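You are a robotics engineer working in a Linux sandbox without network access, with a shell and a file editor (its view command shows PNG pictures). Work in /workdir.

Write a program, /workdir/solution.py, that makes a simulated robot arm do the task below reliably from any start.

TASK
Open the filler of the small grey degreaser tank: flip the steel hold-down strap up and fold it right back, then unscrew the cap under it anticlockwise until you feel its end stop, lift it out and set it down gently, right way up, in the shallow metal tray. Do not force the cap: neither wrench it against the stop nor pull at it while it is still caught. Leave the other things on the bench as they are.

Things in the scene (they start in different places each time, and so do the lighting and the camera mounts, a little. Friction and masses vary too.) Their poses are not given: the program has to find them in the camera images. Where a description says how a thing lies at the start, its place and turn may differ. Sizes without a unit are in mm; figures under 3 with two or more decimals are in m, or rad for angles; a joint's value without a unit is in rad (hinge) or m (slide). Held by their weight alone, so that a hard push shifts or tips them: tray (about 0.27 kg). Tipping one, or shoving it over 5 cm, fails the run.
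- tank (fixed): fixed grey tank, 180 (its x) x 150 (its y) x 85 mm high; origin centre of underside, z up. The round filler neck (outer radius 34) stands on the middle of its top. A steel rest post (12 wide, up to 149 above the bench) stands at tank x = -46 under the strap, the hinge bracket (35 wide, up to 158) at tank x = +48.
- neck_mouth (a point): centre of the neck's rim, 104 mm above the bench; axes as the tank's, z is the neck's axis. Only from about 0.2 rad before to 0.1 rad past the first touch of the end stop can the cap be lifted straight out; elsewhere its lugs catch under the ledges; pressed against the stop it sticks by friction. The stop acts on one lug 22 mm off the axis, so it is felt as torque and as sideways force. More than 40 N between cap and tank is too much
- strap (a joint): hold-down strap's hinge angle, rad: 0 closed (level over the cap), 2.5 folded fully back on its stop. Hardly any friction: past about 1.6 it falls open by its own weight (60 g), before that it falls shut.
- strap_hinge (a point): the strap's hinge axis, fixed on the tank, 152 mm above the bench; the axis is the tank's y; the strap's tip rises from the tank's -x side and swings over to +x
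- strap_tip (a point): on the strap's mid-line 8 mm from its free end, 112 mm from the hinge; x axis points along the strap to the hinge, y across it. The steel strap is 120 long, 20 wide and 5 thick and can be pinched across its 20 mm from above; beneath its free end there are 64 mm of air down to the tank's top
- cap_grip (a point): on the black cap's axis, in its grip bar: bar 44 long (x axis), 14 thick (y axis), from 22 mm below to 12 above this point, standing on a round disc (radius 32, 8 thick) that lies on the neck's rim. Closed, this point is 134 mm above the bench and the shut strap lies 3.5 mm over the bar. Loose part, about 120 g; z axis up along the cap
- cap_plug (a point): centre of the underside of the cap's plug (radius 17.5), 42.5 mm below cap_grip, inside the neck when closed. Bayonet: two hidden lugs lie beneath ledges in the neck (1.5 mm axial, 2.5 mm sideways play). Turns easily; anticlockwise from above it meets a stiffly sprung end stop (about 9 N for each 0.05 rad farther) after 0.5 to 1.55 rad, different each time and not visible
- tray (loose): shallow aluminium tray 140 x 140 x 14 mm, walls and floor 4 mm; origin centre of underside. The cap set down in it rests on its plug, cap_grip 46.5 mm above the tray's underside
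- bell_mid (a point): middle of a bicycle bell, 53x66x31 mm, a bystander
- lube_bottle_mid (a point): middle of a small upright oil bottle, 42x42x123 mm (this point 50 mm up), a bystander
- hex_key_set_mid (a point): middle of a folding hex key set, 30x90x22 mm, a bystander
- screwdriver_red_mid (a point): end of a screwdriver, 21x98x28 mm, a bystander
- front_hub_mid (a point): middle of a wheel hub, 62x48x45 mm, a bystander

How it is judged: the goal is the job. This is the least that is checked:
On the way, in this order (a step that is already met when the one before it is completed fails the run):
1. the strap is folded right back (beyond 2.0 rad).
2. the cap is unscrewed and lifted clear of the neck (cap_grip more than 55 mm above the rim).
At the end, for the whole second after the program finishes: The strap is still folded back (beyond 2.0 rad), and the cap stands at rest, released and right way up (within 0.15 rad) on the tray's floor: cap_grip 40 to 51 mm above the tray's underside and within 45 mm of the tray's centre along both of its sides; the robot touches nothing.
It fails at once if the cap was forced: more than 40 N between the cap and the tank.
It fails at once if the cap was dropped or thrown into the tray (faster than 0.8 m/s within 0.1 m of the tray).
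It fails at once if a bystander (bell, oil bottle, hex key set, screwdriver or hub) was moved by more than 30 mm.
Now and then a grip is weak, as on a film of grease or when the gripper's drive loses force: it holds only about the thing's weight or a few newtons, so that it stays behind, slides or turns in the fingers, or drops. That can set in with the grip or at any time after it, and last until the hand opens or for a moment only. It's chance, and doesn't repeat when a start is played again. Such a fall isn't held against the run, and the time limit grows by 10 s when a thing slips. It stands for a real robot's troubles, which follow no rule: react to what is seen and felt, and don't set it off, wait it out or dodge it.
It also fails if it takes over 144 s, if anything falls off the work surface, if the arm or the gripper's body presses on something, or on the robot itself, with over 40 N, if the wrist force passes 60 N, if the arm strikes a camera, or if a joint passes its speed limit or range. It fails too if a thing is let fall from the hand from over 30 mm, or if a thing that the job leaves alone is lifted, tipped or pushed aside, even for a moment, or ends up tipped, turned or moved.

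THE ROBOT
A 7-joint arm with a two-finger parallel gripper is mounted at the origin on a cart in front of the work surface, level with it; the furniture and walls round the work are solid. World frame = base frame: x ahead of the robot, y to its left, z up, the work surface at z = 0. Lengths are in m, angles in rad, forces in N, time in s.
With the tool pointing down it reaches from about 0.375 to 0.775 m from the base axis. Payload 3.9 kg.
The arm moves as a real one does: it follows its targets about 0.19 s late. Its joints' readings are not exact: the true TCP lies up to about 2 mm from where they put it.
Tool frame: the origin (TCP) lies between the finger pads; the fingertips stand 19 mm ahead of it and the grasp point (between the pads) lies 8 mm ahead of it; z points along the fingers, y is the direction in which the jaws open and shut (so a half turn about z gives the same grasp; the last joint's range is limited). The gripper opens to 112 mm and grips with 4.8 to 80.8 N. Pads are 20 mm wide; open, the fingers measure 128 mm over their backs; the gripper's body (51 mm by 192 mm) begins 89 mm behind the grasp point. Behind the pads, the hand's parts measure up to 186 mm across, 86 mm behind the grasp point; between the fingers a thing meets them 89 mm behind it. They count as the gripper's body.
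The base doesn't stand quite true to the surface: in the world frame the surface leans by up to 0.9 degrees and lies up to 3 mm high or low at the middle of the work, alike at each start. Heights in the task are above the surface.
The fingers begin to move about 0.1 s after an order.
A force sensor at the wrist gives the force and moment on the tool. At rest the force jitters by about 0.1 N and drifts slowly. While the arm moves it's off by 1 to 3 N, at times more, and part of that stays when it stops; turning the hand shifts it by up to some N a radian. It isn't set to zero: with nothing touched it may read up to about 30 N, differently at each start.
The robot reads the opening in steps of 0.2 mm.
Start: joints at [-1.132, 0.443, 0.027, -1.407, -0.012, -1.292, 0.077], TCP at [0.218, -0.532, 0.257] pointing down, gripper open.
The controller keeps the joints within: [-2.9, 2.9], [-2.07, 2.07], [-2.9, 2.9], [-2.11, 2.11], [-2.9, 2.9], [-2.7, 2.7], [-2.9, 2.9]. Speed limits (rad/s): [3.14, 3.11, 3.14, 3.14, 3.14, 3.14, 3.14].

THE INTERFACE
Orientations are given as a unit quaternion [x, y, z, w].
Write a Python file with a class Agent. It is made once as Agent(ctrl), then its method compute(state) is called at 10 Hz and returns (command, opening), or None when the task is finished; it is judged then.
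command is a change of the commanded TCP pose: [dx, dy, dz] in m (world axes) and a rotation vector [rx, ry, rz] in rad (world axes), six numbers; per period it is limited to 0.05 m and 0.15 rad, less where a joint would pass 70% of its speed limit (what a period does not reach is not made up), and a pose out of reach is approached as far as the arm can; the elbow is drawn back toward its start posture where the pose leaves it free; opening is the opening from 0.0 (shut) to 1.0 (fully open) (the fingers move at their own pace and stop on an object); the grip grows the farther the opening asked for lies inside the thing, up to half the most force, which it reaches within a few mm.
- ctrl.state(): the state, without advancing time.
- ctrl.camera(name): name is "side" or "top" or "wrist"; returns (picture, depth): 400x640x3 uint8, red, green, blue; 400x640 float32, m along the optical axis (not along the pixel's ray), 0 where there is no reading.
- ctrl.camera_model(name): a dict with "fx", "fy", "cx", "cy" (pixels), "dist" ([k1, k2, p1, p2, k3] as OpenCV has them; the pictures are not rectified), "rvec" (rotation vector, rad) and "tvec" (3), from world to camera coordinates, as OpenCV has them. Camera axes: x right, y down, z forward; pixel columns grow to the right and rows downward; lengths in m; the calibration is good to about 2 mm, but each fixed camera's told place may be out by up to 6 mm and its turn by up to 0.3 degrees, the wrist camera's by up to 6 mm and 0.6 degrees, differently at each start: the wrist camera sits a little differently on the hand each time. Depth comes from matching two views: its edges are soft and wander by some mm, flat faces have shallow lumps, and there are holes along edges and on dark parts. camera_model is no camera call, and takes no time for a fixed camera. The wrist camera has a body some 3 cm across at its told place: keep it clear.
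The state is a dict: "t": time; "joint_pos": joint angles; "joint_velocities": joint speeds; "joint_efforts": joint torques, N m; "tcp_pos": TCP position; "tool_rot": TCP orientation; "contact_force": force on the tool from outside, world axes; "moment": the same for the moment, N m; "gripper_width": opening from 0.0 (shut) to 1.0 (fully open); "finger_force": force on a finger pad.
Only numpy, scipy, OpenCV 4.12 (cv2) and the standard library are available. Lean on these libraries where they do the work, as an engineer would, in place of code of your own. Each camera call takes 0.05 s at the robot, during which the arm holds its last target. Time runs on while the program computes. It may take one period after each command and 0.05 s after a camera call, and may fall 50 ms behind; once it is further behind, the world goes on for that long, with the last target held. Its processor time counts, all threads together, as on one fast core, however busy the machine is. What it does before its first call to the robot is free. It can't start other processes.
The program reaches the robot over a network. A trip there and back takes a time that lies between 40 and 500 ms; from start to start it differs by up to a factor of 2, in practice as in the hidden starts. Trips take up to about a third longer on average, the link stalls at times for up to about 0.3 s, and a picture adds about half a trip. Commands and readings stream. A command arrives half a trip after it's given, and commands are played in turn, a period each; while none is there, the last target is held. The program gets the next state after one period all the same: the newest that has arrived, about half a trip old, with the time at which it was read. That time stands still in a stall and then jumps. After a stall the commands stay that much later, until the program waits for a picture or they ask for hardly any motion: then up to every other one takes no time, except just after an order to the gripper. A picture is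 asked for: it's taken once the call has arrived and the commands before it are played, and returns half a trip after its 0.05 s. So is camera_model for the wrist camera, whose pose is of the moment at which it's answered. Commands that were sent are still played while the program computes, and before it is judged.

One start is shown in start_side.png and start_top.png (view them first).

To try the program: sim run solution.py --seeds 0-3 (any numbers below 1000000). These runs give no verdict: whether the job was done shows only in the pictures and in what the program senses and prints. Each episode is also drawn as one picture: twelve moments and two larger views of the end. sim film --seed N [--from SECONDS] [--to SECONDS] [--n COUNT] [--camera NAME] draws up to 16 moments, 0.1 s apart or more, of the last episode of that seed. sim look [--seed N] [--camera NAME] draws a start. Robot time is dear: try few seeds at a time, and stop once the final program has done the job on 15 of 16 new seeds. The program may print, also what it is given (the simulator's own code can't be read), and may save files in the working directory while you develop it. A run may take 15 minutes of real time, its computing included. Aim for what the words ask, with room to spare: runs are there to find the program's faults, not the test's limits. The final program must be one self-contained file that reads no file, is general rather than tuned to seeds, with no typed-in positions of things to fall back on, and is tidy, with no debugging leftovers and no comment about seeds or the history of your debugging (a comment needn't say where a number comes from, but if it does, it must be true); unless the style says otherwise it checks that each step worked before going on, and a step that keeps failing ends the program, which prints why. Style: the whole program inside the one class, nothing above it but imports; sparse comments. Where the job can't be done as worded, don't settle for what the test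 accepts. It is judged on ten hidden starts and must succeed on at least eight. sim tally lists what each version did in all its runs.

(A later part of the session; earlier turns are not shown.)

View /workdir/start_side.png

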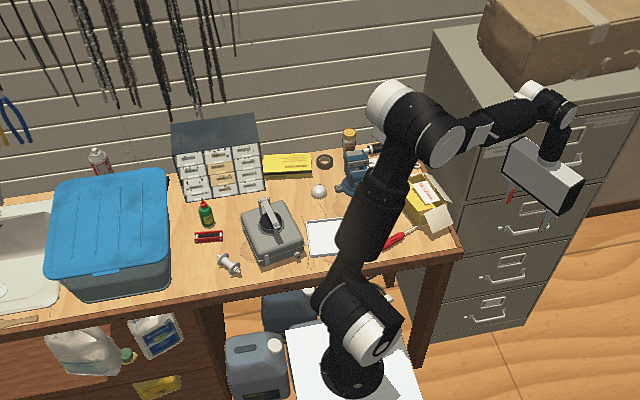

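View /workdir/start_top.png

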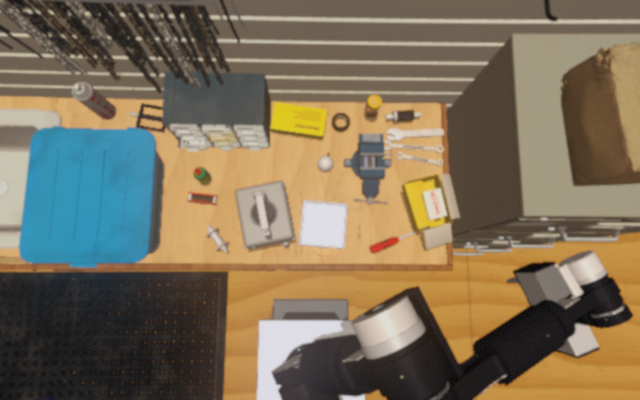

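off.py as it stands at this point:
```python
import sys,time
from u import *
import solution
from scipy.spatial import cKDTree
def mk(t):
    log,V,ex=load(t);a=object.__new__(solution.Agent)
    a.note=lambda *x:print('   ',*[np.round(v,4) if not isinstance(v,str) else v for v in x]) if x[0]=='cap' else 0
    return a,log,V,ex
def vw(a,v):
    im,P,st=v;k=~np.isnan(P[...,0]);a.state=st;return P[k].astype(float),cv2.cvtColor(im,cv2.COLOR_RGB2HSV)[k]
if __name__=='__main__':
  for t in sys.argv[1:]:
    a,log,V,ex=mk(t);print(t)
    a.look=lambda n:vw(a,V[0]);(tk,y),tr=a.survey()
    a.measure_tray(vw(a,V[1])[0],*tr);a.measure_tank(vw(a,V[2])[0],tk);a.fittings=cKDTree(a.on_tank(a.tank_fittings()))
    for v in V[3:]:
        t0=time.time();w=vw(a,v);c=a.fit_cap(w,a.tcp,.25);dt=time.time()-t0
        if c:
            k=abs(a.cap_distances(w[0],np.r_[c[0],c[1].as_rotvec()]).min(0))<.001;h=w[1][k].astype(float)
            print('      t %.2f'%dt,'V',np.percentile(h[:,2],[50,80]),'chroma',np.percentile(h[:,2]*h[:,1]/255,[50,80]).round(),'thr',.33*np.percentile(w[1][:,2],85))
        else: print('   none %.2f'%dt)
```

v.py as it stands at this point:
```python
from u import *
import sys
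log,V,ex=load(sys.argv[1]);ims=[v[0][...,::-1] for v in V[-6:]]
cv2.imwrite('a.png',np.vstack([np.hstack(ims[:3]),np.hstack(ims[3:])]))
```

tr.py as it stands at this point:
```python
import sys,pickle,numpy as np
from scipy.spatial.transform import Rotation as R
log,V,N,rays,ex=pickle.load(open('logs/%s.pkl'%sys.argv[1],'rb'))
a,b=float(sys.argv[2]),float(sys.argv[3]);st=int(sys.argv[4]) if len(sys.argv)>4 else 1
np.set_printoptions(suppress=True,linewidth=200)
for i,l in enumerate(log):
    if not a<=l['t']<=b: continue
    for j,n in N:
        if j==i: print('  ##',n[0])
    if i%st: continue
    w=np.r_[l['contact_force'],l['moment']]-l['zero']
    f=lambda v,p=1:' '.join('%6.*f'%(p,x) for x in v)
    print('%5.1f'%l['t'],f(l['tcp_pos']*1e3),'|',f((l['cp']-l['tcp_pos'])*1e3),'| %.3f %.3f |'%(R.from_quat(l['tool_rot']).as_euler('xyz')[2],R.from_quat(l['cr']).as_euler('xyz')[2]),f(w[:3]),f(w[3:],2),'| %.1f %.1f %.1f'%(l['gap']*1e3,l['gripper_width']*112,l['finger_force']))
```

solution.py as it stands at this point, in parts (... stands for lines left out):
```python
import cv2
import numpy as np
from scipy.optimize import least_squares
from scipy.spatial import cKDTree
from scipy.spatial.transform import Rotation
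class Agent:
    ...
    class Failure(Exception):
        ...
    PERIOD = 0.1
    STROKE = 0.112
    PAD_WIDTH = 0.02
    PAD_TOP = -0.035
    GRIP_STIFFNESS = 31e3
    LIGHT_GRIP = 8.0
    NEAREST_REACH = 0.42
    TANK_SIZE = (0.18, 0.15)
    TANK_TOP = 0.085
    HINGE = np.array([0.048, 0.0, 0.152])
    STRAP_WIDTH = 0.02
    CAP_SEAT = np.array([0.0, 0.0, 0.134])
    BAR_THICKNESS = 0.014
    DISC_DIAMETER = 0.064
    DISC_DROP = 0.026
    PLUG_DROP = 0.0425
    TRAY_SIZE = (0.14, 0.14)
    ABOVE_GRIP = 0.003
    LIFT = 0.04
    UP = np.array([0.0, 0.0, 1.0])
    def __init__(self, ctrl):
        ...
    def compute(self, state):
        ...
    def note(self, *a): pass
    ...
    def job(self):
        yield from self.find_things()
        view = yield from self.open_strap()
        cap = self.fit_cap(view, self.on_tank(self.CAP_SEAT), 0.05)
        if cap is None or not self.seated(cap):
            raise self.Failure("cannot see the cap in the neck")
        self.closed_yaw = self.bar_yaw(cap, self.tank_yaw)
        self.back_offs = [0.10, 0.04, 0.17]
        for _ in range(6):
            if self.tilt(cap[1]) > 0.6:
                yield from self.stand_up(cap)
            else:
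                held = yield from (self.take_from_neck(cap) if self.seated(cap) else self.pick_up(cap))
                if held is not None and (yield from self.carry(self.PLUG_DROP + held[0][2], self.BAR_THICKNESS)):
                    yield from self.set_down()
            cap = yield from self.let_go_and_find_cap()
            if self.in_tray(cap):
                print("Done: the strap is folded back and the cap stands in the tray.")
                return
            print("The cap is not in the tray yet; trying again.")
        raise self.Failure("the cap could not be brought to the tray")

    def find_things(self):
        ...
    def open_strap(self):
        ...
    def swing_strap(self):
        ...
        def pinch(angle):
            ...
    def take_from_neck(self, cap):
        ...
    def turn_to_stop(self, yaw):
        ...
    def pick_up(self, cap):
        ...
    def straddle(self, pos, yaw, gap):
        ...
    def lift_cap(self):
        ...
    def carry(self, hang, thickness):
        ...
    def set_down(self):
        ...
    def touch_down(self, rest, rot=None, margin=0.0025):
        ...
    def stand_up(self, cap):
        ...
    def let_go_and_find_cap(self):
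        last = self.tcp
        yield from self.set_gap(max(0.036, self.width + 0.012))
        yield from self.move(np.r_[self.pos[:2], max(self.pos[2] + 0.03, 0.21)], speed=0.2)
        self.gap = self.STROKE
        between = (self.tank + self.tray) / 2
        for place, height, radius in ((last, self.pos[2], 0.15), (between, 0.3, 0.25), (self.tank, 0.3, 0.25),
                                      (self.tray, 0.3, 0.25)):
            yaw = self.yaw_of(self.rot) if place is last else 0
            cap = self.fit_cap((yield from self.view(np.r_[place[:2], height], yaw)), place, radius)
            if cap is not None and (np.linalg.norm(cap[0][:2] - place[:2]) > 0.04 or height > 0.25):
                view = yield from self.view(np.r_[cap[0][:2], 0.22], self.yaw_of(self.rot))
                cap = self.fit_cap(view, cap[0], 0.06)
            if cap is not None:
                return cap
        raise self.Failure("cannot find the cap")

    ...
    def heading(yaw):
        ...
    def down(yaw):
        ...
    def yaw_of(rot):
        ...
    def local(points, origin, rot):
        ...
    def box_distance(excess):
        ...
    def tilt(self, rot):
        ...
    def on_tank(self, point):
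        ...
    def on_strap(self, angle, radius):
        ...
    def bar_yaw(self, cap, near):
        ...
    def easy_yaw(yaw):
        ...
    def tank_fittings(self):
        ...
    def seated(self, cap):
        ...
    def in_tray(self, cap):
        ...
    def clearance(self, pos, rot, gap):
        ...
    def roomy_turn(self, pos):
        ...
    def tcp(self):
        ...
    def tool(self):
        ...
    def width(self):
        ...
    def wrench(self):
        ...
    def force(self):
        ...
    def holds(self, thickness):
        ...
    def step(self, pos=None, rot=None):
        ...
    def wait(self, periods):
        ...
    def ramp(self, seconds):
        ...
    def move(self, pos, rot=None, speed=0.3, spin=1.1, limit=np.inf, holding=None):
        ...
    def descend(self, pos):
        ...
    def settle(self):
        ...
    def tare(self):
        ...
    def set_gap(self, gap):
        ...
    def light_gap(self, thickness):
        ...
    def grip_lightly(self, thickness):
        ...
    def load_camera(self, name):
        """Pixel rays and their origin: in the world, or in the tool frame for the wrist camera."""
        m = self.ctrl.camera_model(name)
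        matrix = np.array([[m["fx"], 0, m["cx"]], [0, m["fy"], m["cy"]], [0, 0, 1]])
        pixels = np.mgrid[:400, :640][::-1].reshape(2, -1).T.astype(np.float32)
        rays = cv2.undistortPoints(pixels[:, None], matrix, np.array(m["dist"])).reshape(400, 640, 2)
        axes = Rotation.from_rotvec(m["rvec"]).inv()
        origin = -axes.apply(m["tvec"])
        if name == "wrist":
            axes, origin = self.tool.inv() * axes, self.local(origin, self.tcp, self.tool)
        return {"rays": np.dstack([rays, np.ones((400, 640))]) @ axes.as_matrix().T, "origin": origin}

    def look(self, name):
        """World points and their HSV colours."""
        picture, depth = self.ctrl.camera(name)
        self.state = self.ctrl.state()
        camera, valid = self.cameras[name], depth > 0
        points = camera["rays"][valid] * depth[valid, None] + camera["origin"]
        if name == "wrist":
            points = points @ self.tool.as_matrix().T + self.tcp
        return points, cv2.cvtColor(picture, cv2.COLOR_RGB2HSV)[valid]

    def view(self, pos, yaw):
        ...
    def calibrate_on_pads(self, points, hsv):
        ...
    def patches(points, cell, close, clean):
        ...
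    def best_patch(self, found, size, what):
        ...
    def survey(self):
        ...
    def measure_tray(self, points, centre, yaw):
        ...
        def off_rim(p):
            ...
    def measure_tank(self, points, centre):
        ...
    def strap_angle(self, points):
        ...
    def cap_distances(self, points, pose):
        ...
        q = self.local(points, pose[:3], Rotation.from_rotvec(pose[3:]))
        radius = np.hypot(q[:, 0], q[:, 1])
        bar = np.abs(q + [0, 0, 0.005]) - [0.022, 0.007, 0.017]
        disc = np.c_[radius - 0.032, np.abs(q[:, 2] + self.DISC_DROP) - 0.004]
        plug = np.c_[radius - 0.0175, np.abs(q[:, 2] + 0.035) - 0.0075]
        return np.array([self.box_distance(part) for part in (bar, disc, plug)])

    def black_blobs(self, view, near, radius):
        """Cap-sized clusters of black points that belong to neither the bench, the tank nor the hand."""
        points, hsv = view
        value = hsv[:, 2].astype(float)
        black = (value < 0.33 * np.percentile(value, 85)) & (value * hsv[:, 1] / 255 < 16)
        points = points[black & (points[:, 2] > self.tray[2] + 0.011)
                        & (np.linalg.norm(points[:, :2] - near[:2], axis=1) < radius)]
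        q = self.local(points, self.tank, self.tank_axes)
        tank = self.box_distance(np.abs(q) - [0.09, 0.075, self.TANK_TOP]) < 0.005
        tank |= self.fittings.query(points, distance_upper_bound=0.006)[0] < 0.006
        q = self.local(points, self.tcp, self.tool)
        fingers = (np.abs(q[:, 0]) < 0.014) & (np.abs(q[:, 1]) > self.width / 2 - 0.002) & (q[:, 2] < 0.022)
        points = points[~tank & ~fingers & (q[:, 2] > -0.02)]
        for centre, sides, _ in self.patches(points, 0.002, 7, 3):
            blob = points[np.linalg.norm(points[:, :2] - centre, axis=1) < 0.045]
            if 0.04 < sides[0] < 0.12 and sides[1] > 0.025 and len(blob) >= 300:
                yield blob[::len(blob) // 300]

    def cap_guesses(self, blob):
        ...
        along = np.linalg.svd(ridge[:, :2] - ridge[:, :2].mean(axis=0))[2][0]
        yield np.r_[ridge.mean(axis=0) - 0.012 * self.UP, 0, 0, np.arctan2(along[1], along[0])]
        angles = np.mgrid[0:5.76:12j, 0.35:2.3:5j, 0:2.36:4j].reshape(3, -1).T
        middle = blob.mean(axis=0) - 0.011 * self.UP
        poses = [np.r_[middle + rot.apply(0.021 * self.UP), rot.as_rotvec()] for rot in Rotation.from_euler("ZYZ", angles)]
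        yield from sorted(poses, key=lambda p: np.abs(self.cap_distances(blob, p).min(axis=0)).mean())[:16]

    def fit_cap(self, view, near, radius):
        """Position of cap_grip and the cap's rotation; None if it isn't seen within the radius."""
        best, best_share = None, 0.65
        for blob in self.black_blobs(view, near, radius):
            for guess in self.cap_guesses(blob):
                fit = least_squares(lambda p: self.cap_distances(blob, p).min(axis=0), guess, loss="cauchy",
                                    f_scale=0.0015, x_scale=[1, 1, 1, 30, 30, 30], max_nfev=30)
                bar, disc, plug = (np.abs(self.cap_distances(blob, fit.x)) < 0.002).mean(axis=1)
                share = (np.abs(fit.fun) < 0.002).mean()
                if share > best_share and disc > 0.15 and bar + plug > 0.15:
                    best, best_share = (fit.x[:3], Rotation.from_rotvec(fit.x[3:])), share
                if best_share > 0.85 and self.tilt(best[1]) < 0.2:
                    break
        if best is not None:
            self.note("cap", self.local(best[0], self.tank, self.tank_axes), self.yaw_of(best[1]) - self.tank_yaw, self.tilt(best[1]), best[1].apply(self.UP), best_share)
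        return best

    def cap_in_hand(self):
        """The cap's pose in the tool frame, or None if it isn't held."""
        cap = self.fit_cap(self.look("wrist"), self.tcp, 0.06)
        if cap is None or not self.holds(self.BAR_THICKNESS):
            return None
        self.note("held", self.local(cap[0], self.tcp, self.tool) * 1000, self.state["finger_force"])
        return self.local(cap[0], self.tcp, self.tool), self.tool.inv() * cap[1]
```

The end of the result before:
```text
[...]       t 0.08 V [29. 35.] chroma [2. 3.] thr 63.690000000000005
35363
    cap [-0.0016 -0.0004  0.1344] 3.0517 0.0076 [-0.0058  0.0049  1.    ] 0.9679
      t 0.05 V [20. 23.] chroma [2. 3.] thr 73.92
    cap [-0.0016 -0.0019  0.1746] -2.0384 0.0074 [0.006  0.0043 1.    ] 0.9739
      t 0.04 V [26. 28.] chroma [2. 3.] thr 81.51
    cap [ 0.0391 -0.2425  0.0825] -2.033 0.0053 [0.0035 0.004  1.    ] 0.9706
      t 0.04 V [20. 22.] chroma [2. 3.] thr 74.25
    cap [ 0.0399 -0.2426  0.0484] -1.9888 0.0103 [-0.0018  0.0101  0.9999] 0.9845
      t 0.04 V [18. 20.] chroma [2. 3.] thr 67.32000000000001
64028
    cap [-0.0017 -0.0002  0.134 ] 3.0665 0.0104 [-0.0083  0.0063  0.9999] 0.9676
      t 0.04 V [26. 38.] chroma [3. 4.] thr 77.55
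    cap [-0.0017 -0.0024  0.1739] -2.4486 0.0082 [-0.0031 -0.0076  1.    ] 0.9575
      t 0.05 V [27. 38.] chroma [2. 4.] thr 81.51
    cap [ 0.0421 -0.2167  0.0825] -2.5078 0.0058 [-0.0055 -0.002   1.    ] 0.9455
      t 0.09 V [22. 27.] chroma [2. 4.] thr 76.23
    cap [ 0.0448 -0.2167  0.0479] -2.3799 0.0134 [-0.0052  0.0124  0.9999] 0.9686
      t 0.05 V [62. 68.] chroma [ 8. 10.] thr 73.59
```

```bash
cd /workdir; python3 - <<'E'
s=open('solution.py').read()
def rep(a,b):
    global s
    assert s.count(a)==1,(a,s.count(a)); s=s.replace(a,b)
rep("def black_blobs(self, view, near, radius):","def black_blobs(self, view, near, radius, darkness):")
rep("(value < 0.33 * np.percentile(value, 85)) & (value * hsv[:, 1] / 255 < 16)","(value < darkness * np.percentile(value, 85)) & (value * hsv[:, 1] / 255 < 45 * darkness)")
rep("points[black & (points[:, 2] > self.tray[2] + 0.011)\n","points[black & (points[:, 2] > self.tray[2] + 0.011) & (points[:, 2] < 0.2)\n")
rep("        tank |= self.fittings","        tank |= (np.hypot(q[:, 0], q[:, 1]) < 0.04) & (q[:, 2] < 0.107)\n        tank |= self.fittings")
rep('''    def fit_cap(self, view, near, radius):
        """Position of cap_grip and the cap's rotation; None if it isn't seen within the radius."""
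        best, best_share = None, 0.65
        for blob in self.black_blobs(view, near, radius):
''','''    def find_cap(self, view, near, radius):
        """Position of cap_grip and the cap's rotation; None if it isn't seen within the radius."""
        # Sheen can turn the cap grey, hence the second, looser threshold.
        fits = [self.fit_cap(self.black_blobs(view, near, radius, 0.33))]
        if fits[0][0] < 0.85 or self.tilt(fits[0][1][1]) > 0.1:
            fits.append(self.fit_cap(self.black_blobs(view, near, radius, 0.6)))
        best_share, best = max(fits, key=lambda fit: fit[0])
        if best is not None:
            self.note("cap", self.local(best[0], self.tank, self.tank_axes), self.yaw_of(best[1]) - self.tank_yaw, self.tilt(best[1]), best[1].apply(self.UP), best_share)
        return best

    def fit_cap(self, blobs):
        best, best_share = None, 0.7
        for blob in blobs:
''')
i=s.index('        if best is not None:\n            self.note("cap"',s.index('def fit_cap(self, blobs)'));j=s.index('    def cap_in_hand')
s=s[:i]+'        return best_share, best\n\n'+s[j:]
s=s.replace("self.fit_cap(view,","self.find_cap(view,").replace("self.fit_cap((yield","self.find_cap((yield").replace('self.fit_cap(self.look("wrist"), self.tcp, 0.06)','self.find_cap(self.look("wrist"), self.tcp, 0.05)')
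rep("self.on_tank(self.CAP_SEAT), 0.05)","self.on_tank(self.CAP_SEAT), 0.04)")
open('solution.py','w').write(s)
E
sed -i 's/a.fit_cap/a.find_cap/' off.py;  OMP_NUM_THREADS=1 python3 off.py 29477 50568 64028 | grep -v '  t '
. ./inj.sh; inj 7 "dict(y=0.055)"
```

```text
29477
    cap [-0.0014 -0.0002  0.1344] 3.1863 0.0139 [-0.0054  0.0128  0.9999] 0.9834
    cap [-0.0002 -0.0012  0.1743] -1.9599 0.0165 [0.0028 0.0163 0.9999] 0.9419
    cap [-0.0231 -0.1361  0.0142] 1.3555 2.1872 [ 0.7315 -0.3615 -0.5781] 0.92
    cap [-0.0252 -0.1358  0.013 ] 1.3165 2.2074 [ 0.7175 -0.3632 -0.5945] 0.9101
    cap [-0.0248 -0.136   0.014 ] 1.3234 2.2003 [ 0.7176 -0.3721 -0.5887] 0.9406
   none 0.05
    cap [-0.0256 -0.1355  0.0122] 1.327 2.1965 [ 0.7235 -0.3655 -0.5856] 0.9545
50568
    cap [-0.002  -0.0005  0.1342] 3.0703 0.0134 [-0.0106  0.0082  0.9999] 0.9542
   none 0.07
    cap [ 0.0575 -0.203   0.082 ] 3.4527 0.0066 [-0.0058  0.0032  1.    ] 0.9444
    cap [ 0.0602 -0.2028  0.0477] -2.7746 0.0083 [-0.0019  0.008   1.    ] 0.9845
64028
    cap [-0.0015 -0.0006  0.1341] 3.0598 0.0088 [-0.0059  0.0064  1.    ] 0.9676
    cap [-0.0022 -0.0019  0.174 ] -2.4869 0.0074 [-9.0e-04  7.3e-03  1.0e+00] 0.9346
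    cap [ 0.0421 -0.2167  0.0825] -2.5078 0.0058 [-0.0055 -0.002   1.    ] 0.9455
    cap [ 0.0448 -0.2167  0.0479] -2.3799 0.0134 [-0.0052  0.0124  0.9999] 0.9686
seed 7: ran (89.91 s, 2.78 s of it while the program computed)
  peaks (forces smoothed over 0.04 s; joint_speed as a share of its limit): {'wrist_N': 15.77, 'joint_speed': 0.3}
  printed:
    13.2 arc 0.02 7.5509
    19.5 release
    23.2 strap angle 2.4412
    23.2 cap [-0.0003 -0.0006  0.1343] 3.2169 0.0067 [-0.0058  0.0032  1.    ] 0.9836
    28.2 turn
    37.6 stop 1.3548 1.2126 0.1491 6.15 0.0152 [ 1.6995 -7.1026  2.7646 -1.5554 -0.4975 -0.0877]
    42.6 lift 0.014 11.2675
    47.0 cap [-0.0007 -0.0008  0.1745] -2.0481 0.0175 [0.0007 0.0175 0.9998] 0.9404
    47.0 held [-0.351  -0.6995  3.3865] 9.7046
    47.0 carry
    47.0 room 0.035 0.035 0.0
    INJECT drop
    48.2 lost in carry
    55.1 cap [-0.0046 -0.1981  0.0464] -1.6231 0.5088 [0.176  0.4542 0.8733] 0.9772
    58.1 cap [-0.0041 -0.1979  0.047 ] 1.5754 0.5122 [0.1875 0.4529 0.8717] 0.9836
    The cap is not in the tray yet; trying again.
    68.5 lift 0.014 8.9897
    72.9 cap [-0.0035 -0.1966  0.0869] -1.5599 0.5164 [0.1062 0.4822 0.8696] 0.9355
    72.9 held [ 1.6634  0.4265 13.5189] 8.9904
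    72.9 carry
    72.9 room 0.035 0.035 0.0
    76.8 cap [-0.0715 -0.2998  0.0818] -1.5438 0.5134 [0.1112 0.4784 0.8711] 0.9003
    76.8 held [ 2.1133  1.0143 13.879 ] 40.3685
    77.9 set down [ 0.3935 -0.1663  0.0597]
    83.7 touch [ 0.0001 -0.0003 -0.0007] [-0.6485 -0.8877  2.6995 -0.3583  0.1544 -0.0333]
    88.3 cap [-0.0722 -0.3036  0.0467] -1.5249 0.008 [-0.0052  0.0061  1.    ] 0.9749
    Done: the strap is folded back and the cap stands in the tray.
    tag 29477
seed 7 drawn, picture: /workdir/pics/film_13_7.png
1 run
```

```bash
cd /workdir; cat > v.py <<'E'
from off import *
a,log,V,ex=mk('50568')
a.look=lambda n:vw(a,V[0]);(tk,y),tr=a.survey()
a.measure_tray(vw(a,V[1])[0],*tr);a.measure_tank(vw(a,V[2])[0],tk);a.fittings=cKDTree(a.on_tank(a.tank_fittings()))
w=vw(a,V[4]);P=a.patches
def pp(p,*k):
    r=P(p,*k);print(len(p),r);return r
a.patches=pp
for r in (.25,.05): print(a.find_cap(w,a.tcp,r))
cv2.imwrite('a.png',V[4][0][...,::-1])
E
python3 v.py; . ./inj.sh; inj 8 "dict(y=0.035)"
```

View /workdir/a.png

```text
9385 [(array([0.35980199, 0.32879184]), array([0.01448424, 0.01448424]), np.float64(-1.190289995514882)), (array([0.34857123, 0.31094568]), array([0.0105393, 0.0038829]), np.float64(0.9827937939229936)), (array([0.340802  , 0.29679184]), array([0.00424264, 0.00424264]), np.float64(-0.7853981633974483)), (array([0.33480201, 0.27879187]), array([0.00989949, 0.00707107]), np.float64(0.7853981633974483)), (array([0.68880203, 0.13479183]), array([0.00424264, 0.00424264]), np.float64(-0.7853981633974483)), (array([0.52843272, 0.1334267 ]), array([0.13245715, 0.0769738 ]), np.float64(-0.846546272817458)), (array([0.73080206, 0.05979186]), array([0.00282843, 0.00282843]), np.float64(-0.7853981633974483)), (array([0.51532198, 0.06643184]), array([0.03082986, 0.01499066]), np.float64(-0.1418970844630021)), (array([0.72880206, 0.04279185]), array([0.00424264, 0.00424264]), np.float64(-0.7853981633974483))]
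12371 [(array([0.3647107 , 0.35119457]), array([0.00282843, 0.00282843]), np.float64(-0.7853981633974483)), (array([0.56683229, 0.33896483]), array([0.02045959, 0.00627737]), np.float64(-0.6202495520891826)), (array([0.35298938, 0.32626015]), array([0.04276432, 0.02483916]), np.float64(0.6947382343577257)), (array([0.33011071, 0.28239458]), array([0.03577709, 0.02057183]), np.float64(0.4636475906407118)), (array([0.43671072, 0.2321946 ]), array([0.00989949, 0.00707107]), np.float64(0.7853981633974483)), (array([0.41971072, 0.18719457]), array([0.00707107, 0.00424264]), np.float64(0.7853981633974483)), (array([0.68221077, 0.1606946 ]), array([0.01131371, 0.00424264]), np.float64(-0.7853981633974483)), (array([0.68671077, 0.1391946 ]), array([0.00282843, 0.00282843]), np.float64(-0.7853981633974483)), (array([0.44171072, 0.1401946 ]), array([0.00565685, 0.00282843]), np.float64(-0.7853981633974483)), (array([0.63417226, 0.11788686]), array([0.0105393, 0.0049923]), np.float64(-0.5880025328719025)), (array([0.53359286, 0.1321422 ]), array([0.19716208, 0.08579956]), np.float64(-0.6125375702045304)), (array([0.73071077, 0.05919458]), array([0.00282843, 0.00282843]), np.float64(-0.7853981633974483)), (array([0.56271074, 0.05519458]), array([0.00282843, 0.00282843]), np.float64(-0.7853981633974483)), (array([0.55471074, 0.05519458]), array([0.00282843, 0.00282843]), np.float64(-0.7853981633974483)), (array([0.50471075, 0.0541946 ]), array([0.00424264, 0.00424264]), np.float64(-0.7853981633974483)), (array([0.52075496, 0.06153084]), array([0.0485412 , 0.01937885]), np.float64(-0.7188299885269092)), (array([0.72871077, 0.04219457]), array([0.00424264, 0.00424264]), np.float64(-0.7853981633974483)), (array([0.48259466, 0.03520821]), array([0.04206285, 0.01986301]), np.float64(1.453687546284188)), (array([0.52071071, 0.02019457]), array([0.04 , 0.014]), np.float64(0.0)), (array([ 0.62671074, -0.00480541]), array([0.00282843, 0.00282843]), np.float64(-0.7853981633974483)), (array([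 0.63871074, -0.00780542]), array([0.00707107, 0.00424264]), np.float64(-0.7853981633974483)), (array([ 0.47755072, -0.00968542]), array([0.0136, 0.0132]), np.float64(-0.6435011455134729)), (array([ 0.60471074, -0.02680542]), array([0.00282843, 0.00282843]), np.float64(-0.7853981633974483)), (array([ 0.48671074, -0.03080542]), array([0.00282843, 0.00282843]), np.float64(-0.7853981633974483)), (array([ 0.60671074, -0.03480542]), array([0.00282843, 0.00282843]), np.float64(-0.7853981633974483)), (array([ 0.61924919, -0.05149773]), array([0.0105393, 0.0049923]), np.float64(-0.5880025328719025)), (array([ 0.50271074, -0.05980543]), array([0.00989949, 0.00424264]), np.float64(-0.7853981633974483)), (array([ 0.57071071, -0.07480543]), array([0.02 , 0.004]), np.float64(-1.5707963267948966)), (array([ 0.50771074, -0.08180542]), array([0.01131371, 0.01131371]), np.float64(-0.7853981633974483))]
None
8134 [(array([0.51930692, 0.15171176]), array([0.08343859, 0.06646803]), np.float64(-0.7853981633974483))]
    cap [-0.0019 -0.0016  0.1744] -2.3135 0.0097 [-0.0093 -0.0028  1.    ] 0.9236
(array([0.5143666 , 0.1575619 , 0.17516758]), Rotation.from_matrix(array([[-0.88172093,  0.4716797 , -0.00929861],
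                            [-0.47167509, -0.88176792, -0.00282034],
                            [-0.00952952,  0.00189917,  0.99995279]])))
seed 8: ran (75.62 s, 0.58 s of it while the program computed)
  peaks (forces smoothed over 0.04 s; joint_speed as a share of its limit): {'wrist_N': 13.54, 'joint_speed': 0.32}
  printed:
    13.5 arc 0.02 7.8103
    19.8 release
    23.1 strap angle 2.4356
    23.1 cap [-0.001  -0.0002  0.1344] -3.1455 0.0165 [-0.0024  0.0163  0.9999] 0.9775
    26.9 turn
    33.3 stop 0.9958 0.8337 0.211 6.921 0.0152 [ 2.3635 -5.0587  2.4833 -1.4549 -0.4867 -0.2496]
    37.3 lift 0.014 11.3737
    41.6 cap [-0.0012 -0.0015  0.1744] -2.3982 0.0073 [-0.0047  0.0056  1.    ] 0.947
    41.6 held [-1.1868  0.2967  3.4618] 9.0707
    41.6 carry
    41.6 room 0.035 0.035 0.0
    INJECT drop
    42.7 lost in carry
    45.7 cap [-0.0252 -0.0644  0.1282] -1.198 0.0136 [-0.0122  0.0061  0.9999] 0.9492
    47.6 cap [-0.0245 -0.0651  0.1285] -1.1731 0.0111 [-0.0054  0.0096  0.9999] 0.9371
    The cap is not in the tray yet; trying again.
    56.5 lift 0.014 8.7796
    60.8 cap [-0.0262 -0.0627  0.1689] 1.9759 0.007 [-0.0029  0.0064  1.    ] 0.9351
    60.8 held [-3.2737  0.5622  3.5976] 8.7781
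    60.8 carry
    60.8 room 0.035 0.035 0.0
    65.0 cap [-0.0952 -0.2255  0.0823] 2.0282 0.0123 [-0.006   0.0108  0.9999] 0.9513
    65.0 held [-3.4184  0.9849  3.6846] 40.3996
    65.3 set down [ 0.4456 -0.0664  0.0521]
    69.9 touch [ 0.0002 -0.0001  0.0002] [-0.6043  0.2801  2.9075  0.0342  0.2083 -0.0045]
    74.1 cap [-0.0938 -0.2288  0.0475] 1.9348 0.0104 [0.0035 0.0098 0.9999] 0.978
    Done: the strap is folded back and the cap stands in the tray.
    tag 32205
seed 8 drawn, picture: /workdir/pics/film_14_8.png
1 run
```

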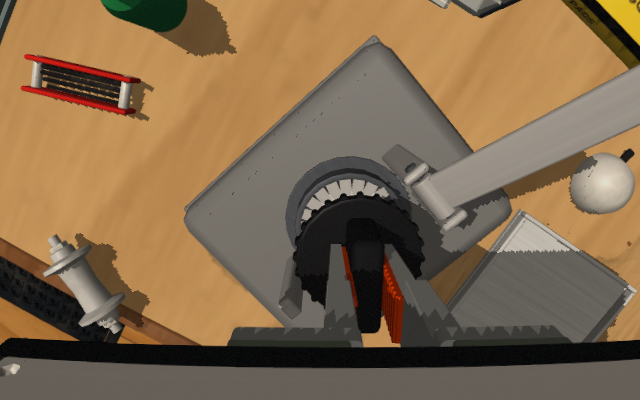

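```bash
cd /workdir; python3 - <<'E'
s=open('solution.py').read()
a='''        points = camera["rays"][valid] * depth[valid, None] + camera["origin"]
'''
assert a in s
s=s.replace(a,'''        if name == "wrist":
            # Readings on depth edges float between the two surfaces.
            valid &= cv2.dilate(depth, None) - cv2.erode(np.where(valid, depth, np.float32(9)), None) < 0.015
'''+a)
open('solution.py','w').write(s)
E
cat >> inj.txt <<'E'
    def carry(s,hang,th):
        if 'edge' in s._f and 'edge' not in s._done:
            s._done.add('edge'); print('INJECT edge')
            yield from s.move(np.r_[s.on_tank([s._f.get('x',0),-s._f['edge'],0])[:2],s.pos[2]],speed=.15)
            yield from s.settle()
            yield from s.set_gap(.03)
            return False
        return (yield from super().carry(hang,th))
E
. ./inj.sh; inj 9 "dict(edge=0.078)" | tee out.txt
```

```text
seed 9: ran (112.07 s, 2.0 s of it while the program computed)
  peaks (forces smoothed over 0.04 s; joint_speed as a share of its limit): {'wrist_N': 24.95, 'joint_speed': 0.31}
  printed:
    13.2 arc 0.02 7.5288
    19.5 release
    23.1 strap angle 2.4124
    23.1 cap [-0.0022  0.0006  0.1339] -3.1394 0.0124 [-0.0112  0.0053  0.9999] 0.9968
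    27.2 turn
    33.3 stop 0.8792 0.7153 0.2074 6.6439 0.0152 [ 0.7355 -7.4936  3.1991 -1.5527 -0.1947 -0.3156]
    37.8 lift 0.014 11.7746
    42.2 cap [-0.0029 -0.0026  0.174 ] -2.5004 0.032 [-0.0205 -0.0246  0.9995] 0.9967
    42.2 held [-2.8619  0.9783  3.5876] 8.7851
    INJECT edge
    47.6 cap [ 0.032  -0.1627  0.0258] 2.1943 1.8287 [ 0.7074 -0.6592 -0.2551] 0.9557
    50.8 cap [ 0.0329 -0.1626  0.0255] 2.0194 1.836 [ 0.7031 -0.6611 -0.2621] 0.9572
    The cap is not in the tray yet; trying again.
    The cap has toppled; standing it up.
    61.5 rim 0.063 40.4002
    61.5 carry
    61.5 room 0.035 0.035 0.0
    65.3 set down [ 0.5181 -0.0324  0.0496]
    71.8 touch [ 0.0001 -0.0003 -0.0007] [-1.1359  0.5056  4.2273  0.1033  0.1381  0.0141]
    74.5 roll 12.1802
    86.3 cap [-0.0685 -0.1719  0.047 ] 2.1978 0.0175 [-0.0094  0.0147  0.9998] 0.9907
    The cap is not in the tray yet; trying again.
    93.8 lift 0.014 8.7801
    98.3 cap [-0.0696 -0.1718  0.0874] 2.2035 0.019 [-0.0114  0.0152  0.9998] 1.0
    98.3 held [-0.9869  0.5708  3.5537] 8.7804
    98.3 carry
    98.3 room 0.035 0.035 0.0
    101.1 cap [-0.039  -0.2195  0.0823] 2.2019 0.0115 [-0.0031  0.011   0.9999] 0.9967
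    101.1 held [-0.85    0.9572  3.4741] 40.3936
    101.5 set down [ 0.5056 -0.0194  0.0526]
    106.6 touch [ 0.0002 -0.0001 -0.0002] [-0.8346  1.0035  8.8144  0.1563  0.2645 -0.0102]
    110.5 cap [-0.0354 -0.2194  0.0477] 2.1831 0.0131 [0.     0.0131 0.9999] 0.9904
    Done: the strap is folded back and the cap stands in the tray.
    tag 19795
seed 9 drawn, picture: /workdir/pics/film_15_9.png
1 run
```

```bash
cd /workdir; python3 tr.py 19795 72 84 3; sim film --seed 9 --from 70 --to 86 --n 12 --camera wrist; python3 tr.py 19795 103 108 2
```

```text
 72.1  518.2  -32.8   48.7 |   -0.1    0.3   -1.6 | -0.755 -0.755 |   -2.1    0.9    8.7   0.20   0.37  -0.01 | 62.8 63.3 24.9
 72.4  518.3  -32.8   48.6 |   -0.2    0.3   -1.5 | -0.755 -0.755 |   -2.7    1.1   11.9   0.26   0.52   0.01 | 62.8 63.3 22.9
 72.7  518.3  -32.8   48.6 |   -0.2    0.3   -1.5 | -0.755 -0.755 |   -2.8    1.2   12.0   0.26   0.55   0.01 | 63.1 63.3 22.6
 73.0  518.3  -32.8   48.6 |   -0.2    0.3   -1.5 | -0.755 -0.755 |   -2.8    1.2   12.1   0.29   0.56  -0.00 | 63.1 63.3 22.6
 73.3  518.3  -32.8   48.6 |   -0.2    0.3   -1.5 | -0.755 -0.755 |   -2.8    1.2   12.0   0.29   0.53   0.01 | 63.1 63.5 15.5
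 73.6  518.3  -32.8   48.6 |   -0.2    0.3   -1.5 | -0.755 -0.755 |   -2.7    1.2   12.0   0.29   0.52  -0.01 | 63.2 63.5 14.3
 73.9  518.3  -32.8   48.6 |   -0.2    0.3   -1.5 | -0.755 -0.755 |   -2.7    1.2   12.1   0.29   0.52   0.01 | 63.2 63.5 14.3
 74.2  518.3  -32.8   48.6 |   -0.2    0.3   -1.5 | -0.755 -0.755 |   -2.7    1.3   11.9   0.30   0.51   0.01 | 63.2 63.5 12.4
  ## roll
 74.5  518.3  -32.8   48.6 |   -0.7    0.9   -1.3 | -0.755 -0.755 |   -2.6    1.2   11.8   0.29   0.51   0.02 | 63.2 63.5 12.2
 74.8  518.3  -32.8   48.6 |   -2.5    2.5   -0.7 | -0.755 -0.755 |   -2.6    1.2   11.9   0.29   0.51   0.01 | 63.2 63.5 12.2
 75.1  518.3  -32.8   48.6 |   -4.2    4.1   -0.3 | -0.755 -0.755 |   -2.7    1.3   11.8   0.30   0.51   0.00 | 63.2 63.5 12.2
 75.4  518.0  -32.6   48.2 |   -5.7    5.6    0.3 | -0.755 -0.755 |   -1.4    0.8   26.4   0.21   0.23   0.00 | 63.2 63.5 12.2
 75.7  517.6  -31.6   47.3 |   -6.9    6.1    1.5 | -0.754 -0.755 |    2.5   -3.6   26.6  -0.80  -0.66   0.00 | 63.2 63.5 12.2
 76.0  515.6  -29.3   46.8 |   -6.7    5.5    2.6 | -0.753 -0.755 |    3.0   -1.9   20.0  -0.33  -0.81  -0.02 | 63.2 63.5 12.1
 76.3  513.2  -27.1   46.3 |   -6.0    4.9    3.4 | -0.751 -0.755 |    2.5   -0.1   15.3  -0.05  -0.68  -0.00 | 63.2 63.5 12.2
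 76.7  510.5  -25.7   46.1 |   -5.0    5.1    3.7 | -0.751 -0.755 |    2.0   -1.0   10.7  -0.15  -0.54  -0.00 | 63.2 63.5 12.2
 76.9  508.2  -24.5   46.2 |   -4.4    5.5    3.5 | -0.750 -0.755 |    1.5   -0.9    8.8  -0.26  -0.40  -0.00 | 63.2 63.5 12.2
 77.2  506.0  -22.8   46.2 |   -3.9    5.4    3.0 | -0.751 -0.755 |    0.9   -0.7    7.9  -0.27  -0.31  -0.00 | 63.2 63.5 12.2
 77.5  504.3  -21.2   46.1 |   -3.8    5.3    2.4 | -0.751 -0.755 |    1.2   -0.7    8.0  -0.28  -0.33   0.01 | 63.2 63.5 12.2
 77.8  502.9  -19.8   46.1 |   -4.0    5.4    1.8 | -0.751 -0.755 |    1.3   -1.5    9.9  -0.38  -0.36   0.00 | 63.2 63.5 12.2
 78.2  501.5  -18.4   45.8 |   -4.1    5.5    1.4 | -0.751 -0.755 |    1.1   -1.5   12.2  -0.43  -0.30   0.00 | 63.2 63.5 12.2
 78.4  500.2  -17.1   45.5 |   -4.3    5.6    0.9 | -0.751 -0.755 |    0.9   -1.6   14.0  -0.43  -0.23  -0.01 | 63.2 63.5 12.2
 78.7  498.4  -15.4   44.8 |   -3.9    5.2    0.3 | -0.751 -0.755 |    0.4   -1.0   14.8  -0.24  -0.16   0.00 | 63.2 63.5 12.2
 79.0  496.5  -13.6   43.9 |   -3.3    4.6   -0.3 | -0.751 -0.755 |   -0.9   -0.3   15.4  -0.09   0.04   0.01 | 63.2 63.5 12.2
 79.3  494.6  -11.8   42.8 |   -2.7    4.0    0.2 | -0.750 -0.755 |   -1.4    1.5   15.9   0.20   0.23  -0.00 | 63.2 63.5 12.2
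 79.6  493.0  -10.2   41.6 |   -2.4    3.6    1.1 | -0.750 -0.755 |   -2.0    1.4   15.1   0.33   0.35  -0.01 | 63.2 63.5 12.2
 79.9  491.6   -8.9   40.5 |   -2.2    3.5    1.7 | -0.750 -0.755 |   -2.3    1.8   11.8   0.35   0.32   0.01 | 63.2 63.5 12.1
 80.2  490.2   -7.6   39.5 |   -2.0    3.3    2.1 | -0.750 -0.755 |   -1.1    1.8    8.5   0.28   0.12  -0.01 | 63.2 63.5 12.1
 80.5  488.9   -6.5   38.6 |   -1.9    3.3    2.2 | -0.750 -0.755 |    0.0    1.4    6.6   0.22  -0.06   0.01 | 63.2 63.5 12.1
 80.8  487.6   -5.4   40.6 |   -1.7    3.3   -0.9 | -0.754 -0.755 |   -0.1   -0.1   -0.0  -0.00  -0.05   0.01 | 63.2 63.5 12.1
 81.1  487.5   -4.0   41.6 |   -2.7    2.9   -3.2 | -0.754 -0.755 |   -0.3    0.1    0.2  -0.02  -0.04  -0.00 | 63.2 63.5 12.2
 81.4  486.5   -2.9   40.9 |   -2.7    2.8   -3.9 | -0.755 -0.755 |   -0.1    0.3    0.2  -0.01  -0.05  -0.00 | 63.2 63.5 12.2
 81.7  485.5   -1.8   40.1 |   -1.8    1.7   -3.0 | -0.755 -0.755 |    0.3   -0.1   -0.4   0.00  -0.03  -0.00 | 63.2 63.5 12.2
 82.0  484.8   -0.9   39.3 |   -1.1    0.7   -2.2 | -0.755 -0.755 |   -0.2   -0.1    1.0  -0.09  -0.04  -0.01 | 63.2 63.5 12.2
 82.3  484.5   -0.5   39.0 |   -0.8    0.3   -2.0 | -0.755 -0.755 |   -0.2   -0.1    1.7  -0.14  -0.06  -0.01 | 75.5 63.5 12.2
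 82.7  484.5   -0.4   38.9 |   -0.7    0.3   -1.9 | -0.755 -0.755 |   -0.0    0.0    2.5  -0.12  -0.09   0.01 | 75.5 63.5 12.1
 82.9  483.8   -0.2   37.7 |   -0.1    0.1    1.9 | -0.755 -0.755 |   -0.5    0.0    1.5  -0.00  -0.05   0.01 | 75.5 75.4 0.0
 83.2  483.7   -0.7   37.6 |    0.0    0.6   33.7 | -0.756 -0.755 |   -0.4   -0.2    1.5  -0.02  -0.03   0.02 | 75.5 75.4 0.0
 83.5  483.7   -0.4   37.6 |    0.1    0.3   85.9 | -0.755 -0.755 |   -0.4   -0.3    1.3  -0.02  -0.05   0.01 | 75.5 75.4 0.0
 83.8  480.5   -0.2   52.7 |    3.2    0.1  123.0 | -0.756 -0.755 |   -0.5   -0.6    0.3  -0.02  -0.05   0.01 | 75.5 75.4 0.0
picture: /workdir/pics/part_0_9.png
103.0  505.5  -20.1   60.3 |    0.1    0.7   -5.2 | -0.731 -0.732 |   -0.3    0.3   -0.2   0.00  -0.01   0.00 | 13.7 14.0 8.8
103.2  505.6  -20.1   56.5 |   -0.0    0.7   -1.4 | -0.731 -0.732 |    0.0   -0.2   -0.0   0.01   0.01   0.00 | 13.7 14.0 8.8
103.4  505.8  -20.1   55.9 |   -0.1    0.7   -0.8 | -0.731 -0.732 |    0.3    0.1    0.3   0.01   0.00   0.00 | 13.7 14.0 8.8
103.6  505.7  -19.8   55.8 |   -0.1    0.4   -1.0 | -0.731 -0.732 |    0.1    0.3   -0.0   0.01   0.01  -0.01 | 13.7 14.0 8.8
103.8  505.7  -19.7   55.8 |   -0.1    0.4   -1.3 | -0.732 -0.732 |    0.1    0.2    0.2  -0.00  -0.01  -0.01 | 13.7 14.0 8.8
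104.0  505.7  -19.7   55.7 |   -0.1    0.3   -1.5 | -0.732 -0.732 |    0.2    0.2    0.3   0.00   0.01  -0.01 | 13.7 14.0 8.8
104.2  505.8  -19.7   55.7 |   -0.1    0.3   -1.8 | -0.732 -0.732 |    0.2    0.1    0.0   0.01  -0.00  -0.00 | 13.7 14.0 8.8
104.4  505.8  -19.7   55.4 |   -0.1    0.3   -1.8 | -0.732 -0.732 |    0.1    0.0    0.3   0.01   0.02  -0.01 | 13.7 14.0 8.8
104.6  505.8  -19.6   54.8 |   -0.1    0.3   -1.5 | -0.732 -0.732 |    0.3    0.2    0.2  -0.00   0.00  -0.00 | 13.7 14.0 8.8
104.8  505.5  -19.6   54.5 |    0.2    0.3   -1.5 | -0.731 -0.732 |    0.3    0.4   -0.0  -0.02   0.01  -0.02 | 13.7 14.0 8.8
105.0  505.5  -19.6   54.3 |    0.1    0.2   -1.6 | -0.731 -0.732 |    0.4    0.3    0.3   0.01   0.01  -0.00 | 13.7 14.0 8.8
105.2  505.7  -19.6   54.1 |   -0.1    0.2   -1.7 | -0.731 -0.732 |    0.1    0.2    0.1   0.00  -0.00  -0.01 | 13.7 14.0 8.8
105.4  505.8  -19.6   53.8 |   -0.2    0.2   -1.7 | -0.731 -0.732 |    0.1    0.3    0.2   0.01   0.00  -0.01 | 13.7 14.0 8.8
105.6  505.7  -19.6   53.4 |   -0.0    0.2   -1.6 | -0.731 -0.732 |    0.1    0.2    0.6   0.01   0.00  -0.01 | 13.7 14.0 8.8
105.8  505.5  -19.6   53.1 |    0.1    0.2   -1.6 | -0.732 -0.732 |    0.0    0.0    0.1   0.00   0.01  -0.01 | 13.7 14.0 8.8
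106.0  505.7  -19.5   52.8 |   -0.0    0.2   -1.6 | -0.732 -0.732 |   -0.1    0.2    0.1   0.00  -0.01   0.01 | 13.7 14.0 8.8
106.2  505.8  -19.5   52.6 |   -0.1    0.2   -1.7 | -0.732 -0.732 |   -0.0    0.2    0.1   0.01  -0.01  -0.00 | 13.7 14.0 8.8
106.4  505.8  -19.5   52.4 |   -0.2    0.1   -1.9 | -0.732 -0.732 |   -0.0    0.3    2.5   0.03   0.06  -0.01 | 13.7 14.0 8.8
  ## touch
106.6  505.9  -19.5   52.4 |   -0.2    0.1   -1.0 | -0.732 -0.732 |   -0.8    1.0    8.8   0.16   0.26  -0.01 | 13.7 14.0 8.9
106.8  505.9  -19.5   52.4 |   -0.3    0.1   -1.0 | -0.732 -0.732 |   -1.4    0.9    9.3   0.13   0.41  -0.00 | 36.0 14.0 8.9
107.0  506.0  -19.5   52.4 |   -0.4    0.2   -1.0 | -0.732 -0.732 |   -1.8    0.3    9.4   0.01   0.48  -0.01 | 36.0 14.0 9.0
107.2  506.1  -19.5   52.4 |   -0.4    0.2   -1.0 | -0.732 -0.732 |   -1.8    0.2    9.3  -0.02   0.50  -0.01 | 36.0 14.0 9.0
107.4  505.6  -19.5   51.8 |    0.0    0.2   -0.3 | -0.732 -0.732 |   -0.1   -0.2    1.4   0.00   0.00  -0.00 | 36.0 32.1 0.0
107.6  505.6  -19.5   51.8 |    0.0    0.2    9.8 | -0.732 -0.732 |   -0.2   -0.1    1.4   0.00   0.00  -0.00 | 36.0 35.9 0.0
107.8  505.7  -19.4   51.7 |   -0.0   -0.0   35.5 | -0.731 -0.732 |   -0.0   -0.1    1.4   0.00   0.00   0.00 | 36.0 35.9 0.0
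```

View /workdir/pics/part_0_9.png

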